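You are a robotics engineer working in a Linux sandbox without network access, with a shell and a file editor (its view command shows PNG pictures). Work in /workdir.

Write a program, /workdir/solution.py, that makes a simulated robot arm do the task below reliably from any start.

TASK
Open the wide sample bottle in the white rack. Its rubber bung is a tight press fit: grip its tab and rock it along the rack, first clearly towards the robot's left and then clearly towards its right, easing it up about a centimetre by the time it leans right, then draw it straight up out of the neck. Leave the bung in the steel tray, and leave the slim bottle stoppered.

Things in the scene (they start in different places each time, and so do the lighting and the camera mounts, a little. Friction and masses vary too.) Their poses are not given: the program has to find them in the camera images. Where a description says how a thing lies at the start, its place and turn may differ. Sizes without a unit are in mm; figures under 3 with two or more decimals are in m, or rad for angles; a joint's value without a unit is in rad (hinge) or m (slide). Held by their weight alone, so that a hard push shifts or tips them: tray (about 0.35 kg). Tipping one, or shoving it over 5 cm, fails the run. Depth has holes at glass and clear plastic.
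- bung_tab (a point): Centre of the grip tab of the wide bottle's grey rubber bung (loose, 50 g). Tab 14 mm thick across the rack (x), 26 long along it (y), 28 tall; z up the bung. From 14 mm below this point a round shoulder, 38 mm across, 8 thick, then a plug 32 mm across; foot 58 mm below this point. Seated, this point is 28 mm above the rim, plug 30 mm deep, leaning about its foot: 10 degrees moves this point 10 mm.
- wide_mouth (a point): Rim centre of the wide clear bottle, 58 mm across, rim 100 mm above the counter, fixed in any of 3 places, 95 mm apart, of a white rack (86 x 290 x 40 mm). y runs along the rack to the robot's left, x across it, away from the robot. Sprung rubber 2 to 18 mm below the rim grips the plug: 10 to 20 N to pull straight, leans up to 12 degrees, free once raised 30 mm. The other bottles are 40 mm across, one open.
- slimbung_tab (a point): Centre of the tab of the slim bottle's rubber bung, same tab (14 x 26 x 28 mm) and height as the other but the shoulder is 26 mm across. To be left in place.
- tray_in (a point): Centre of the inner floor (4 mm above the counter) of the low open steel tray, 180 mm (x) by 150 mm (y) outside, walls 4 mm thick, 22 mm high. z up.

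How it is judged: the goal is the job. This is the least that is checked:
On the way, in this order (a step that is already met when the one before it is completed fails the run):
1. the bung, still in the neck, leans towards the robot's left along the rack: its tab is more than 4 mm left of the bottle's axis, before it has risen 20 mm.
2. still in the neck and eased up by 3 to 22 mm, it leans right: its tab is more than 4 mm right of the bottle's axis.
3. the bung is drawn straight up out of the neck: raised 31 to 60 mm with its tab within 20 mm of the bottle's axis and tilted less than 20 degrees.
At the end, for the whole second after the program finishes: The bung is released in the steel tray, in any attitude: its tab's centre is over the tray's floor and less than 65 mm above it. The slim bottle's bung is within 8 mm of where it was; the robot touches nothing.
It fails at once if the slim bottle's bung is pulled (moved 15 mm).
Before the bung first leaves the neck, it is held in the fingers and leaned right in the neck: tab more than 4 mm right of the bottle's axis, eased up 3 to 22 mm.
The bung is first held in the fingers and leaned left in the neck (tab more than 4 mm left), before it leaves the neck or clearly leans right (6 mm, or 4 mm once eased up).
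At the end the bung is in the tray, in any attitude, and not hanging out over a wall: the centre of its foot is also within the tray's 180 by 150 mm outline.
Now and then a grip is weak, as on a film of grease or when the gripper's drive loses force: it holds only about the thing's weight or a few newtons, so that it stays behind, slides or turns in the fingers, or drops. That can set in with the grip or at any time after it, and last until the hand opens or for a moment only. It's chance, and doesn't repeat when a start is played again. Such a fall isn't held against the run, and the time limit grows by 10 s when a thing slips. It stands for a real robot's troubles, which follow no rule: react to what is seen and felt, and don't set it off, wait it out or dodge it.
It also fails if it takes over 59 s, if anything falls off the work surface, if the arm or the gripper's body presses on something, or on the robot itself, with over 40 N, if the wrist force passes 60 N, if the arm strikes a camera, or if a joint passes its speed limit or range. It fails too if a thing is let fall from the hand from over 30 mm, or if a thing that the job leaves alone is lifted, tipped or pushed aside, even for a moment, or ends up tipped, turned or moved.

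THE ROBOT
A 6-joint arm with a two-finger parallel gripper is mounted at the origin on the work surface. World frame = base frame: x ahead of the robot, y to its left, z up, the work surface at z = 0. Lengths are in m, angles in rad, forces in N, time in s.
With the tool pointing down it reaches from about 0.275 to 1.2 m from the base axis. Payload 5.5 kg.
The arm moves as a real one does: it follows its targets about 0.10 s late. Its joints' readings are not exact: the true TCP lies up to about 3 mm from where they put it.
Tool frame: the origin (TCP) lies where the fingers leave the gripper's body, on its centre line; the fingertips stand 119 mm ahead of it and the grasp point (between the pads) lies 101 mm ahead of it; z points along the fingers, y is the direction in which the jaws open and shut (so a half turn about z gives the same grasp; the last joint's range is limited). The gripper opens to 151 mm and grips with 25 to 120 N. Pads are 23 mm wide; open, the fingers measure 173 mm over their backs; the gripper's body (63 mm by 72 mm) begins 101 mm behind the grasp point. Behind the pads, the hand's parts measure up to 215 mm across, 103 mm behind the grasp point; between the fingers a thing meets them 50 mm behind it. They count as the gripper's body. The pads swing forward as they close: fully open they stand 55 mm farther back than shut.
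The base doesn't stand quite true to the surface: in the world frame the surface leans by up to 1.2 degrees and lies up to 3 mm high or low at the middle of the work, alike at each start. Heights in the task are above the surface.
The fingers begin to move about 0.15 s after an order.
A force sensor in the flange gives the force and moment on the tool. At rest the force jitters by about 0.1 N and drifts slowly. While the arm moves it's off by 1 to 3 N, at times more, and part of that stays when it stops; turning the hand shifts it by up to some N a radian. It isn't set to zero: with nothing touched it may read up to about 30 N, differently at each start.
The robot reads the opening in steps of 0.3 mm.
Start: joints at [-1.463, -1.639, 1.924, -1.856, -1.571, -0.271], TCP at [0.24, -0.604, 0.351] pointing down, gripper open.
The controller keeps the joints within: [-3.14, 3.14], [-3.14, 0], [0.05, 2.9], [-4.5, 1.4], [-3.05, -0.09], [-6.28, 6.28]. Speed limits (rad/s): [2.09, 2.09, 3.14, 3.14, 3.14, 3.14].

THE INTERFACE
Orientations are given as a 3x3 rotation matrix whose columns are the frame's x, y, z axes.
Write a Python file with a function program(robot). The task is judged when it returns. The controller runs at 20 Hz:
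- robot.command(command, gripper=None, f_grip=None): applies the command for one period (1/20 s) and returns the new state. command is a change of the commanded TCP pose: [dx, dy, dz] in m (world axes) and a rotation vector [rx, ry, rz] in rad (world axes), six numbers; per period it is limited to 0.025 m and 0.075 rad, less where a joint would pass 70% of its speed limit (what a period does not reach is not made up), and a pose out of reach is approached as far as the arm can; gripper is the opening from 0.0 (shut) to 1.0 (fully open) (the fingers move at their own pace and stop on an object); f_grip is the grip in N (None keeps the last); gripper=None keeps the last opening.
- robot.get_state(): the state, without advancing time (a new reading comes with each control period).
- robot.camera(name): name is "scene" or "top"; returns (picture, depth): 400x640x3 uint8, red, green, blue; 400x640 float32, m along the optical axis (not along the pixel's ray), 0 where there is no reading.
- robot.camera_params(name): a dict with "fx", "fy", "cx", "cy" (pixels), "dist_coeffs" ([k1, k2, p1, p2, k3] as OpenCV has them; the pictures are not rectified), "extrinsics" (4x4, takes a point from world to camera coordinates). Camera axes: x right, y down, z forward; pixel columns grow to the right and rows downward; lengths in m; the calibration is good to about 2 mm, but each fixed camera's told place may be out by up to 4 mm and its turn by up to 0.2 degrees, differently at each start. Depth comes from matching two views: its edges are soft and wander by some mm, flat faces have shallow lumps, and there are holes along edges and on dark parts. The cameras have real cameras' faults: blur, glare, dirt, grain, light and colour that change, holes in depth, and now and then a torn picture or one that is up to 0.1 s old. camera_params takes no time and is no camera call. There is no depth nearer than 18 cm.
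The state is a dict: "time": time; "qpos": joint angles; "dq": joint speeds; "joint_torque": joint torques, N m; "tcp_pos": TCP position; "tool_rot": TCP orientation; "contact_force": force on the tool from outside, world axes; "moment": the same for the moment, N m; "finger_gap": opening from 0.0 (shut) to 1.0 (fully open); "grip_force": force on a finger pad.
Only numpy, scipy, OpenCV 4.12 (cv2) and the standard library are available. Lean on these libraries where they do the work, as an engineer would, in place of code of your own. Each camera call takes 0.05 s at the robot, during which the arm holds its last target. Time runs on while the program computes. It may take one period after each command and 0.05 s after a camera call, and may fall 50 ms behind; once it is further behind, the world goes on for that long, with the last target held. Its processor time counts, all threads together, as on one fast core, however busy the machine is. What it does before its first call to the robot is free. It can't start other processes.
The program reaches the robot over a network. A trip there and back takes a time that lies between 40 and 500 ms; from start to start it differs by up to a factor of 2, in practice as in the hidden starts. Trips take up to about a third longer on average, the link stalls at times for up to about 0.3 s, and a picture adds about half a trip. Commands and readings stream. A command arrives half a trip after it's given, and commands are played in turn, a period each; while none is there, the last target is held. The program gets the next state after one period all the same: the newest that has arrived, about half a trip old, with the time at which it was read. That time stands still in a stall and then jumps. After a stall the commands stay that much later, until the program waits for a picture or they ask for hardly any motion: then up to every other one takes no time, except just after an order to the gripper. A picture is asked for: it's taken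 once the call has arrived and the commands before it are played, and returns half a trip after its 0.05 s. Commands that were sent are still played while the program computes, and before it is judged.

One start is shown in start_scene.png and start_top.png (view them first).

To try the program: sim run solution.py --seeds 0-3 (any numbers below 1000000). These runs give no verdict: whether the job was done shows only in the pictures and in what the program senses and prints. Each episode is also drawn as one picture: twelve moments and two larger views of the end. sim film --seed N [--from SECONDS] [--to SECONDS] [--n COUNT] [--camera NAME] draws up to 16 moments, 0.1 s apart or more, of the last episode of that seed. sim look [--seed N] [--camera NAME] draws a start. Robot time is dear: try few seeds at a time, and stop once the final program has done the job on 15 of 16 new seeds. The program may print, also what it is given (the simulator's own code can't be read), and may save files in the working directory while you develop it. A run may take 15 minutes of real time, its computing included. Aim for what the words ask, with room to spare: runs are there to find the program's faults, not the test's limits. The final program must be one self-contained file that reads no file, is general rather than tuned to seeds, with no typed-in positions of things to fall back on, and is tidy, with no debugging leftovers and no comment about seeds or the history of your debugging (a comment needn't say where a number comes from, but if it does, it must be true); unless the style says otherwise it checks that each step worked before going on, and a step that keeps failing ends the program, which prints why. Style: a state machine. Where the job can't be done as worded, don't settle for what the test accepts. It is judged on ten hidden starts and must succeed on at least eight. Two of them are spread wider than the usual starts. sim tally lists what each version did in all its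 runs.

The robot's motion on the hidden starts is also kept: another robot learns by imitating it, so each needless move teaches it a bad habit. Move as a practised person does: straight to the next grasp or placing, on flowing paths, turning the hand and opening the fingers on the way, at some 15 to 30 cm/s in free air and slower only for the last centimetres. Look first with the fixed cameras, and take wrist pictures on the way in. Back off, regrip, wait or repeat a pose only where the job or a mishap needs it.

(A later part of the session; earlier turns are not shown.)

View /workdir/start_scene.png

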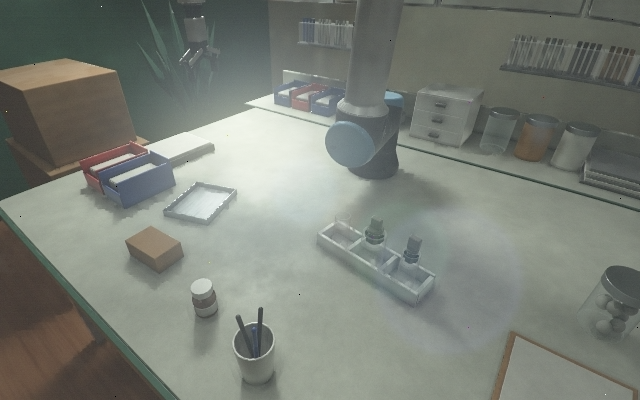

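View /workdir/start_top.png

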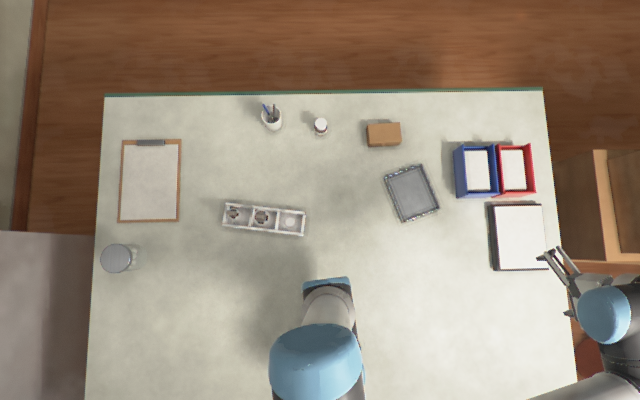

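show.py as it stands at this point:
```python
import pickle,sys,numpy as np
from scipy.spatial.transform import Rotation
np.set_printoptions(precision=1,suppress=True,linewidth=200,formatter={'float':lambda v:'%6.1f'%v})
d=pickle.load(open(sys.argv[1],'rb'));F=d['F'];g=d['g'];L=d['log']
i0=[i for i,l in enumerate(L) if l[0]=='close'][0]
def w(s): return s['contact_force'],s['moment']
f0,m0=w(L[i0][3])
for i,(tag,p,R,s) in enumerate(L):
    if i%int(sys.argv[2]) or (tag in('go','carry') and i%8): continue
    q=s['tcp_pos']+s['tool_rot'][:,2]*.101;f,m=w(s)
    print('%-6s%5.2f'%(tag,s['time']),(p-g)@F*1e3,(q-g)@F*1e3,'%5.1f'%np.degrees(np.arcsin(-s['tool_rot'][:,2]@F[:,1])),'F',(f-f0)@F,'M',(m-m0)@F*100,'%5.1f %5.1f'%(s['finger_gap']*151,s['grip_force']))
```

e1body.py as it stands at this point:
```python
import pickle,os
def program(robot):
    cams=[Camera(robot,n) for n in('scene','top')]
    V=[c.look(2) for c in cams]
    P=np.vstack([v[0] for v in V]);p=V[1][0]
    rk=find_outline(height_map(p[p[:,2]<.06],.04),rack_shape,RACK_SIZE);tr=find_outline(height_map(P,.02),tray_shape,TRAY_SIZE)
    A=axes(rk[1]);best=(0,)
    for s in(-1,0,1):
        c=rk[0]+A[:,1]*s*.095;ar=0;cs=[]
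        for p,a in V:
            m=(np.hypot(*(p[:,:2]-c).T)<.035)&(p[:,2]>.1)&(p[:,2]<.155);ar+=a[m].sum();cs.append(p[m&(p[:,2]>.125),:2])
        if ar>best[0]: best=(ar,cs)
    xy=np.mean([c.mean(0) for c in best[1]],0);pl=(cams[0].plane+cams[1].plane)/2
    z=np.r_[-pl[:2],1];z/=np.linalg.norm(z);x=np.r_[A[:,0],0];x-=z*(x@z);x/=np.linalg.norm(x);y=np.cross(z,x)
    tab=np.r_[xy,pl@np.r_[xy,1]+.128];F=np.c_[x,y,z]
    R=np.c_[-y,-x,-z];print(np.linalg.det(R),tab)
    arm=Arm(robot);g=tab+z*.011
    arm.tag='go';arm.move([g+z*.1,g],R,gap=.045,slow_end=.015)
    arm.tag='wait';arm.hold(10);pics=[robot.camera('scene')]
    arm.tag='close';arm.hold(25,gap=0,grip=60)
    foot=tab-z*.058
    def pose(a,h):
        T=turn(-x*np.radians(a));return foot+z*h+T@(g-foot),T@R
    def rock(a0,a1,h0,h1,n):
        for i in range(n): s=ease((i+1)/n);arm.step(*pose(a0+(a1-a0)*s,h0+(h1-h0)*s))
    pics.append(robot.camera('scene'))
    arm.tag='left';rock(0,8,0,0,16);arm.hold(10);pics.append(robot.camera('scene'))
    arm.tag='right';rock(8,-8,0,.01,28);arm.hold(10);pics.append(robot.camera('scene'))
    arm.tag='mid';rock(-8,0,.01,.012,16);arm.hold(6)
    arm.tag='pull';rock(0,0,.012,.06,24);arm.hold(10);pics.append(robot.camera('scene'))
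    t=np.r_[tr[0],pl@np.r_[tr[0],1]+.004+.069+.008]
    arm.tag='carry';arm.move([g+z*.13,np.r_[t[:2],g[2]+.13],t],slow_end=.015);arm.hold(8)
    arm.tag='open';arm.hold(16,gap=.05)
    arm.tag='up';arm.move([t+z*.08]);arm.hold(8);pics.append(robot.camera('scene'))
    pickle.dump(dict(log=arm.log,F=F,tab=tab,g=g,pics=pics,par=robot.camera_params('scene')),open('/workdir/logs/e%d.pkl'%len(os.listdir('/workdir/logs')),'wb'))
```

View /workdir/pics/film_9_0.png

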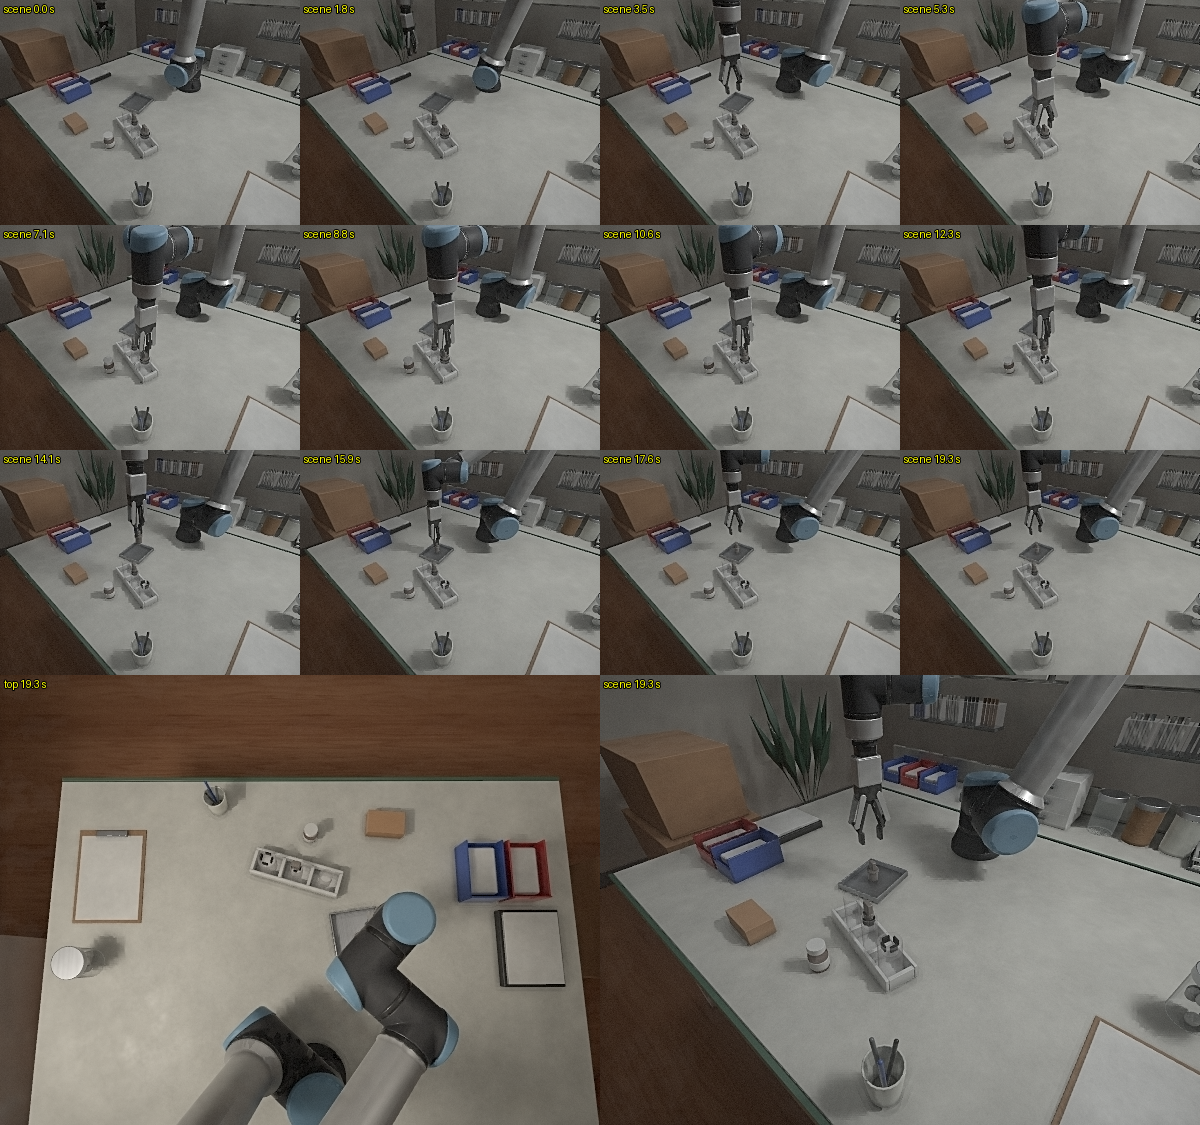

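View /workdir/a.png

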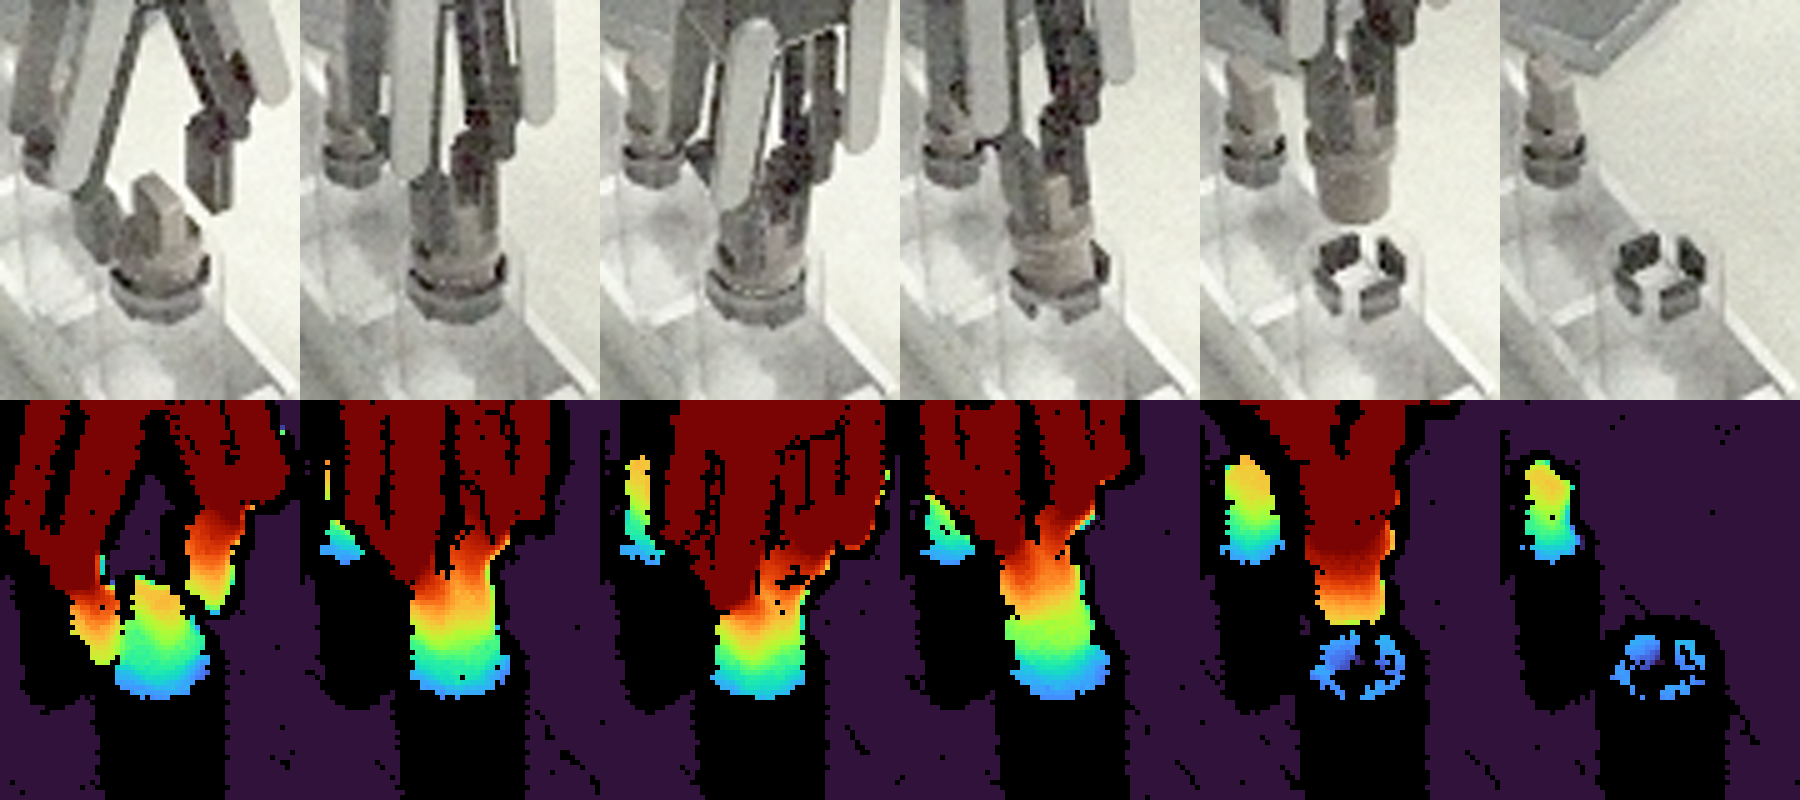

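```bash
cd /workdir; python3 - <<'E'
s=open('e1body.py').read()
a=s.index("    arm.tag='wait'");b=s.index("    pickle.dump")
s=s[:a]+'''    pics=[];arm.tag='wait';arm.hold(6)
    def lin(p,n):
        p0=arm.pos
        for i in range(n): arm.step(p0+(p-p0)*(i+1)/n,R)
    for off in (.006,-.006):
        arm.tag='side';lin(g+x*off,5);arm.hold(3)
        arm.tag='close';arm.hold(16,gap=0,grip=25)
        arm.tag='back';lin(g-x*off*.5,18);arm.hold(5)
        arm.tag='open';arm.hold(10,gap=.045)
    arm.tag='side';lin(g+z*.004,5);arm.hold(3)
    arm.tag='close';arm.hold(14,gap=0,grip=25)
    arm.tag='press';lin(g,20);arm.hold(6)
    arm.tag='up';lin(g+z*.012,16);arm.hold(4)
    arm.tag='over';lin(g+z*.012+y*.016,24);arm.hold(6)
'''+s[b:]
open('e2body.py','w').write(s)
E
cat per.py mot.py e2body.py > e2.py; sim run e2.py --seeds 3; python3 show.py logs/e1.pkl 2 | grep -v ^go
```

```text
seed 3: ran (15.77 s, 0.18 s of it while the program computed)
  peaks (forces smoothed over 0.04 s; joint_speed as a share of its limit): {'wrist_N': 56.88, 'joint_speed': 0.31}
  printed:
    0.9999999999999999 [ 0.48909445 -0.06517892  0.12882909]
seed 3 drawn, picture: /workdir/pics/film_10_3.png
1 run
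wait   3.60 [   0.0    0.0    0.0] [  -0.1    0.1    1.4]  -0.0 F [  -0.2    0.0   -0.4] M [   1.0   -0.4    1.7]  45.0   0.0
wait   3.69 [   0.0    0.0    0.0] [  -0.2    0.1    0.0]  -0.0 F [  -0.4   -0.1   -0.3] M [   0.5    2.3    0.2]  45.0   0.0
wait   3.79 [   0.0    0.0    0.0] [  -0.1    0.0   -0.0]  -0.0 F [  -0.2   -0.3   -0.0] M [   1.0    2.1    2.6]  45.0   0.0
side   3.89 [   2.4    0.0   -0.0] [   0.0    0.0    0.0]   0.0 F [  -0.6   -0.0    0.1] M [  -0.6    6.3    1.4]  45.0   0.0
side   3.99 [   4.8    0.0    0.0] [   1.2    0.0    0.0]  -0.0 F [  -0.1   -0.1   -0.1] M [   2.3    4.7    1.0]  45.0   0.0
side   4.09 [   6.0    0.0    0.0] [   3.5   -0.0    0.0]   0.0 F [  -0.7   -0.0    0.6] M [  -0.8    3.8    2.2]  45.0   0.0
side   4.20 [   6.0    0.0    0.0] [   5.6   -0.0    0.0]   0.0 F [   0.5   -0.2    0.1] M [   0.1   -4.9    0.6]  45.0   0.0
close  4.29 [   6.0    0.0    0.0] [   6.0   -0.0    0.0]   0.0 F [  -0.0   -0.1    0.0] M [   0.0    3.4    1.8]  45.0   0.0
close  4.39 [   6.0    0.0    0.0] [   6.0   -0.0    0.0]   0.0 F [  -0.4   -0.3    0.2] M [   0.1    2.8    1.6]  45.0   0.0
close  4.49 [   6.0    0.0    0.0] [   6.0    0.0    0.0]   0.0 F [  -0.4   -0.1    0.2] M [  -0.0    4.3    0.2]  32.0   0.0
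close  4.59 [   6.0    0.0    0.0] [   5.8   -0.1    0.1]   0.0 F [  -8.0   -0.6    8.8] M [  -5.0  300.3    1.4]  16.0   3.9
close  4.69 [   6.0    0.0    0.0] [   5.7   -0.2    0.3]   0.0 F [  -9.8    0.9   12.7] M [  21.6  417.4    2.8]  13.8  24.6
close  4.80 [   6.0    0.0    0.0] [   5.7   -0.2    0.3]   0.0 F [  -9.9    0.6   12.4] M [  23.4  416.9    1.7]  13.8  24.6
close  4.89 [   6.0    0.0    0.0] [   5.7   -0.2    0.3]   0.0 F [  -9.6    0.8   12.3] M [  21.2  415.4    1.8]  13.8  24.6
close  5.00 [   6.0    0.0    0.0] [   5.7   -0.2    0.3]   0.0 F [ -10.0    0.8   12.3] M [  22.3  419.0    2.4]  13.8  24.6
back   5.09 [   5.0    0.0    0.0] [   5.7   -0.2    0.3]   0.0 F [  -9.6    0.7   12.5] M [  25.3  410.9    0.9]  13.8  24.6
back   5.20 [   4.0    0.0    0.0] [   5.3   -0.3    0.3]   0.0 F [  -6.6    0.4    9.5] M [   9.7  284.0    1.9]  13.6  24.4
back   5.29 [   3.0    0.0    0.0] [   4.5   -0.2    0.4]   0.0 F [  -3.7    0.5    7.1] M [   7.6  176.8    1.1]  13.6  24.2
back   5.39 [   2.0    0.0    0.0] [   3.7   -0.2    0.4]   0.0 F [  -1.4    0.1    5.4] M [   5.0   68.7    3.1]  13.3  24.0
back   5.49 [   1.0    0.0    0.0] [   2.8   -0.2    0.4]   0.0 F [   0.9   -0.2    4.4] M [   4.4   -4.1    3.1]  13.0  24.0
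back   5.59 [   0.0    0.0    0.0] [   2.0   -0.2    0.5]   0.0 F [   1.5    0.5    6.4] M [  14.8  -17.6    1.2]  12.8  24.5
back   5.69 [  -1.0    0.0    0.0] [   1.0   -0.3    0.6]   0.0 F [   2.2    0.0    5.0] M [   9.8  -55.4    1.8]  12.8  24.2
back   5.79 [  -2.0   -0.0   -0.0] [   0.2   -0.3    0.6]   0.0 F [   2.4    0.0    5.6] M [  11.1  -72.9    2.5]  12.5  24.6
back   5.89 [  -3.0    0.0    0.0] [  -0.7   -0.3    0.7]   0.0 F [   5.4    0.4    3.3] M [  13.2 -194.8    3.3]  12.5  24.5
back   5.99 [  -3.0    0.0    0.0] [  -1.6   -0.3    0.8]   0.0 F [   5.8    0.4    3.0] M [  14.3 -229.1    4.5]  12.5  24.6
back   6.10 [  -3.0    0.0    0.0] [  -2.0   -0.3    0.8]   0.0 F [   6.6    0.3    2.7] M [  13.1 -247.7    2.8]  12.5  24.6
open   6.20 [  -3.0    0.0    0.0] [  -2.1   -0.3    0.8]   0.0 F [   6.8    0.5    3.0] M [  13.0 -250.7    1.5]  12.5  24.6
open   6.29 [  -3.0    0.0    0.0] [  -2.1   -0.3    0.8]   0.0 F [   6.6    0.6    2.8] M [  12.7 -251.4    2.8]  12.5  24.6
open   6.40 [  -3.0    0.0    0.0] [  -2.6   -0.2    0.4]   0.0 F [   0.8    0.4   -0.6] M [   2.7    5.6    1.8]  18.7   0.0
open   6.49 [  -3.0    0.0    0.0] [  -3.0    0.0    0.0]   0.0 F [   0.7   -0.1    0.2] M [   0.8    4.0    2.9]  33.4   0.0
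open   6.59 [  -3.0    0.0    0.0] [  -3.0    0.0    0.0]   0.0 F [   0.9    0.0    0.4] M [   0.7    1.4    0.5]  44.8   0.0
side   6.69 [  -3.6    0.0    0.0] [  -3.0    0.0    0.0]   0.0 F [   0.5    0.1    0.2] M [   0.6   -0.6    2.0]  45.0   0.0
side   6.79 [  -4.8    0.0   -0.0] [  -3.2   -0.0    0.0]   0.0 F [   0.9    0.2    0.2] M [   1.3   -2.5    1.8]  45.0   0.0
side   6.89 [  -6.0   -0.0   -0.0] [  -4.2   -0.0    0.0]   0.0 F [   0.7   -0.1   -0.3] M [   0.6    1.0    1.4]  45.0   0.0
side   7.00 [  -6.0   -0.0   -0.0] [  -5.5   -0.0    0.0]   0.0 F [   0.4   -0.3    0.2] M [  -0.0    5.6    0.2]  45.0   0.0
close  7.09 [  -6.0   -0.0   -0.0] [  -6.0    0.0    0.0]   0.0 F [   0.5   -0.6    0.2] M [   1.2    3.5    2.4]  45.0   0.0
close  7.19 [  -6.0   -0.0   -0.0] [  -6.0   -0.0    0.0]   0.0 F [   0.2   -0.5    0.1] M [  -0.1    1.3    1.4]  45.0   0.0
close  7.29 [  -6.0   -0.0   -0.0] [  -6.0   -0.0    0.0]   0.0 F [   0.2   -0.7   -0.2] M [   0.1    2.5    0.5]  39.9   0.0
close  7.32 [  -6.0   -0.0   -0.0] [  -6.0   -0.0    0.0]   0.0 F [   0.3   -0.4   -0.2] M [   1.4    0.6    3.0]  36.1   0.0
close  7.49 [  -6.0   -0.0   -0.0] [  -5.1   -0.2    0.7]   0.0 F [   5.3    0.3    2.0] M [  42.7 -222.6   -0.8]  12.5  26.1
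close  7.59 [  -6.0   -0.0   -0.0] [  -5.2   -0.2    0.7]   0.0 F [   5.3   -0.1    2.4] M [  32.0 -227.0    0.2]  12.5  26.1
close  7.70 [  -6.0   -0.0   -0.0] [  -5.2   -0.2    0.7]   0.0 F [   5.4    0.0    2.5] M [  32.0 -224.6   -0.3]  12.5  26.1
close  7.79 [  -6.0   -0.0   -0.0] [  -5.2   -0.2    0.7]   0.0 F [   5.5    0.1    2.3] M [  32.1 -225.8    0.5]  12.5  26.1
back   7.90 [  -5.5   -0.0   -0.0] [  -5.2   -0.2    0.7]   0.0 F [   5.3    0.2    2.5] M [  30.6 -226.0    1.3]  12.5  26.1
back   7.99 [  -4.5   -0.0    0.0] [  -5.1   -0.2    0.7]   0.0 F [   5.0    0.2    2.7] M [  32.0 -211.6   -1.4]  12.5  26.1
back   8.10 [  -3.5   -0.0   -0.0] [  -4.6   -0.2    0.6]   0.0 F [   0.3    0.7    6.5] M [  58.0   -7.9    0.4]  12.5  26.5
back   8.19 [  -2.5   -0.0    0.0] [  -4.0   -0.2    0.6]   0.0 F [  -4.3    0.5   10.2] M [  71.3  186.4    0.4]  12.5  27.1
back   8.30 [  -1.5   -0.0   -0.0] [  -3.2   -0.2    0.5]   0.0 F [  -7.4    1.3   13.2] M [  70.9  318.2   -0.4]  12.5  27.6
back   8.40 [  -0.5   -0.0   -0.0] [  -2.3   -0.2    0.5]   0.0 F [  -7.9    0.5   13.3] M [  58.7  341.7    0.5]  12.5  27.7
back   8.49 [   0.5   -0.0   -0.0] [  -1.4   -0.2    0.5]   0.0 F [ -10.6    1.1   14.9] M [  68.2  437.1    0.3]  12.5  28.0
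back   8.60 [   1.5   -0.0   -0.0] [  -0.5   -0.2    0.4]   0.0 F [ -12.1    1.6   16.8] M [  71.6  523.6    2.2]  12.5  28.2
back   8.69 [   2.5   -0.0   -0.0] [   0.3   -0.3    0.4]   0.0 F [ -13.7    1.5   18.1] M [  53.5  577.3    2.8]  12.5  28.4
back   8.79 [   3.0   -0.0   -0.0] [   1.2   -0.3    0.4]   0.0 F [ -15.7    1.6   19.5] M [  57.2  663.2    0.5]  12.5  28.5
back   8.89 [   3.0   -0.0   -0.0] [   2.2   -0.4    0.5]   0.1 F [ -16.2    1.6   20.7] M [  64.9  702.2    1.9]  12.5  28.7
back   9.00 [   3.0   -0.0   -0.0] [   2.6   -0.3    0.5]   0.1 F [ -16.3    1.6   21.4] M [  65.1  711.4    1.2]  12.5  28.8
open   9.10 [   3.0   -0.0   -0.0] [   2.6   -0.4    0.5]   0.1 F [ -16.6    1.8   21.5] M [  66.2  713.8    1.0]  12.5  28.8
open   9.19 [   3.0   -0.0   -0.0] [   2.6   -0.3    0.5]   0.1 F [ -16.7    1.5   21.5] M [  65.1  712.3    2.1]  12.5  28.8
open   9.30 [   3.0   -0.0   -0.0] [   2.9   -0.1    0.2]   0.0 F [  -0.6    0.2   -0.2] M [   2.6    6.1    1.2]  21.4   0.0
open   9.39 [   3.0   -0.0   -0.0] [   3.0   -0.0    0.1]   0.0 F [  -0.5    0.0   -0.6] M [   1.5    2.3    0.5]  36.1   0.0
open   9.49 [   3.0   -0.0   -0.0] [   3.0   -0.0    0.0]   0.0 F [  -0.5    0.0   -0.6] M [   0.9    2.6    2.2]  45.0   0.0
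side   9.59 [   1.8   -0.0    1.6] [   3.0   -0.0    0.0]   0.0 F [  -0.6   -0.1   -0.2] M [   1.3    2.6   -0.1]  45.0   0.0
side   9.69 [   0.6   -0.0    3.2] [   2.6   -0.0    0.4]  -0.0 F [  -0.2   -0.1   -0.4] M [   2.6   -0.4    0.9]  45.0   0.0
side   9.80 [  -0.0    0.0    4.0] [   1.5   -0.0    2.0]  -0.0 F [   0.0   -0.1   -0.3] M [   2.0    1.2    3.0]  45.0   0.0
side   9.90 [  -0.0    0.0    4.0] [   0.4   -0.0    3.5]   0.0 F [  -0.1   -0.4    0.2] M [   1.9    7.7    1.2]  45.0   0.0
close  9.99 [  -0.0    0.0    4.0] [   0.1   -0.0    4.0]   0.0 F [   0.1   -0.2   -0.4] M [   2.0    1.6    0.5]  45.0   0.0
close 10.09 [  -0.0    0.0    4.0] [   0.0   -0.0    4.0]   0.0 F [   0.2   -0.1   -0.0] M [   2.2    1.9    2.7]  45.0   0.0
close 10.20 [  -0.0    0.0    4.0] [   0.0   -0.0    4.0]   0.0 F [   0.2   -0.3   -0.2] M [   1.6    2.5    3.0]  36.1   0.0
close 10.30 [  -0.0    0.0    4.0] [  -0.0   -0.0    4.0]   0.0 F [   0.2   -0.2   -0.2] M [   3.3    1.4    0.6]  20.1   0.0
close 10.39 [  -0.0    0.0    4.0] [   0.0   -0.1    4.2]   0.0 F [  -3.4    0.9    5.3] M [  42.5  154.7    2.0]  12.2  25.4
close 10.49 [  -0.0    0.0    4.0] [  -0.0   -0.1    4.2]   0.0 F [  -3.5    0.6    5.4] M [  37.8  147.0    1.7]  12.2  25.4
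close 10.59 [  -0.0    0.0    4.0] [  -0.0   -0.1    4.2]   0.0 F [  -3.3    0.9    5.1] M [  34.6  145.9    2.1]  12.2  25.4
press 10.70 [   0.0    0.0    3.6] [  -0.0   -0.1    4.2]   0.0 F [  -3.2    0.7    5.3] M [  34.0  145.9    0.9]  12.2  25.4
press 10.79 [  -0.0    0.0    3.2] [   0.0   -0.1    4.2]   0.0 F [  -4.5    1.5    8.5] M [  56.8  197.5    1.6]  12.2  25.8
press 10.89 [  -0.0    0.0    2.8] [   0.2   -0.2    4.1]   0.0 F [  -7.0    2.5   15.6] M [ 107.6  306.7    1.6]  12.2  26.7
press 10.99 [  -0.0    0.0    2.4] [   0.3   -0.3    4.0]   0.0 F [  -9.2    3.6   22.1] M [ 149.1  403.5   -0.1]  12.2  27.6
press 11.08 [   0.0    0.0    2.0] [   0.5   -0.5    4.0]   0.1 F [ -10.6    4.4   27.3] M [ 179.7  476.0    0.6]  12.2  28.4
press 11.19 [  -0.0   -0.0    1.6] [   0.7   -0.6    3.9]   0.1 F [ -10.4    4.9   31.0] M [ 190.8  470.2    1.2]  12.2  29.0
press 11.29 [  -0.0   -0.0    1.2] [   0.9   -0.7    3.8]   0.1 F [ -13.3    5.3   36.8] M [ 222.0  568.8   -1.1]  12.2  30.0
press 11.39 [  -0.0   -0.0    0.8] [   1.2   -0.8    3.7]   0.1 F [ -13.3    5.0   40.3] M [ 224.7  573.6    1.0]  12.2  30.6
press 11.49 [   0.0   -0.0    0.4] [   1.4   -1.0    3.6]   0.1 F [ -13.3    5.1   42.8] M [ 220.4  561.7   -0.4]  12.2  31.3
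press 11.59 [   0.0    0.0    0.0] [   1.6   -1.1    3.5]   0.2 F [ -14.7    5.8   48.1] M [ 244.8  621.6   -1.2]  12.2  32.4
press 11.69 [   0.0    0.0    0.0] [   1.9   -1.3    3.4]   0.2 F [ -14.1    5.9   50.7] M [ 239.7  598.5   -0.2]  12.2  33.2
press 11.79 [   0.0    0.0    0.0] [   2.1   -1.4    3.3]   0.2 F [ -15.1    6.0   54.1] M [ 256.4  639.8   -0.3]  12.2  34.0
press 11.89 [   0.0    0.0    0.0] [   2.1   -1.4    3.3]   0.2 F [ -15.2    6.3   53.9] M [ 257.1  644.1   -2.6]  12.2  34.1
up    11.99 [   0.0   -0.0    1.5] [   2.1   -1.4    3.3]   0.2 F [ -14.9    6.1   53.5] M [ 257.9  637.2   -0.8]  12.2  34.1
up    12.09 [  -0.0   -0.0    3.0] [   1.7   -1.2    3.5]   0.2 F [  -9.3    3.5   34.3] M [ 158.0  408.5    1.7]  12.2  30.8
up    12.19 [  -0.0   -0.0    4.5] [   1.0   -0.7    3.8]   0.1 F [  -2.6    0.6   13.0] M [  43.0  129.4    0.1]  12.2  26.8
up    12.30 [  -0.0   -0.0    6.0] [   0.3   -0.2    4.2]   0.0 F [   0.9   -1.7   -4.3] M [ -62.6  -45.5    2.1]  12.2  25.0
up    12.39 [   0.0    0.0    7.5] [  -0.3    0.1    4.9]  -0.0 F [   1.2   -1.6   -9.0] M [ -61.7  -40.8    0.4]  12.2  25.1
up    12.49 [  -0.0    0.0    9.0] [  -0.6    0.3    6.0]  -0.0 F [   0.6   -1.2  -10.3] M [ -38.5   -8.9    2.3]  12.2  25.1
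up    12.60 [  -0.0    0.0   10.5] [  -0.7    0.3    7.5]  -0.0 F [   0.2   -0.8  -10.3] M [ -34.6    0.2    1.1]  12.2  25.1
up    12.69 [  -0.0   -0.0   12.0] [  -0.7    0.3    8.9]  -0.0 F [  -0.2   -0.8  -10.2] M [ -36.3    1.3    3.1]  12.2  25.2
up    12.79 [  -0.0   -0.0   12.0] [  -0.7    0.3   10.4]  -0.0 F [  -0.3   -0.9   -9.6] M [ -30.7    2.0    0.7]  12.2  25.2
up    12.90 [  -0.0   -0.0   12.0] [  -0.6    0.3   11.2]  -0.0 F [  -0.0   -0.6  -10.1] M [ -33.0   -7.5    1.7]  12.2  25.2
over  12.99 [  -0.0    1.3   12.0] [  -0.6    0.3   11.3]  -0.0 F [   0.0   -0.9  -10.2] M [ -40.0  -10.8    2.0]  12.2  25.2
over  13.09 [   0.0    2.7   12.0] [  -0.6    0.9   11.3]  -0.0 F [  -0.8   -3.0   -8.5] M [-134.7   24.8    3.3]  12.2  25.4
over  13.19 [   0.0    4.0   12.0] [  -0.6    1.7   11.5]   0.0 F [  -2.3   -5.0   -6.4] M [-203.2   89.5    5.0]  12.2  25.7
over  13.29 [   0.0    5.3   12.0] [  -0.5    2.8   11.6]   0.0 F [  -3.0   -7.2   -5.7] M [-287.6  114.0    6.0]  12.2  25.8
over  13.39 [  -0.0    6.7   12.0] [  -0.5    3.9   11.7]   0.1 F [  -3.3   -7.4   -4.3] M [-307.0  148.0    7.5]  12.2  26.0
over  13.48 [  -0.0    8.0   12.0] [  -0.4    5.0   11.9]   0.1 F [  -3.0   -8.7   -2.3] M [-355.6  154.1    8.0]  12.2  26.2
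over  13.59 [   0.0    9.3   12.0] [  -0.3    6.4   12.0]   0.1 F [  -3.2   -8.6   -2.2] M [-353.9  153.7    6.2]  12.2  26.3
over  13.69 [   0.0   10.7   12.0] [  -0.2    7.7   12.1]   0.1 F [  -3.7   -9.4    0.2] M [-384.5  170.2    7.1]  12.2  26.5
over  13.79 [  -0.0   12.0   12.0] [  -0.2    8.9   12.2]   0.1 F [  -3.6   -9.6    1.0] M [-372.4  150.9    2.5]  12.2  26.5
over  13.89 [   0.0   13.3   12.0] [  -0.1   10.2   12.2]   0.1 F [  -3.4  -10.0    1.1] M [-396.9  152.5    6.1]  12.2  26.6
over  13.99 [   0.0   14.7   12.0] [  -0.1   11.5   12.3]   0.1 F [  -3.5   -9.2    1.9] M [-378.9  155.7    4.8]  12.2  26.7
over  14.09 [   0.0   16.0   12.0] [  -0.0   12.8   12.3]   0.1 F [  -3.9   -9.8    1.9] M [-400.0  154.7    2.9]  12.2  26.7
over  14.19 [   0.0   16.0   12.0] [  -0.0   14.1   12.4]   0.1 F [  -3.2   -9.8    2.0] M [-399.6  149.1    2.9]  12.2  26.7
over  14.29 [   0.0   16.0   12.0] [   0.0   14.9   12.4]   0.1 F [  -3.2  -10.4    2.0] M [-419.1  154.8    3.2]  12.2  26.7
over  14.39 [   0.0   16.0   12.0] [   0.0   15.0   12.4]   0.1 F [  -3.4  -10.1    2.1] M [-408.5  153.7    3.1]  12.2  26.7
```

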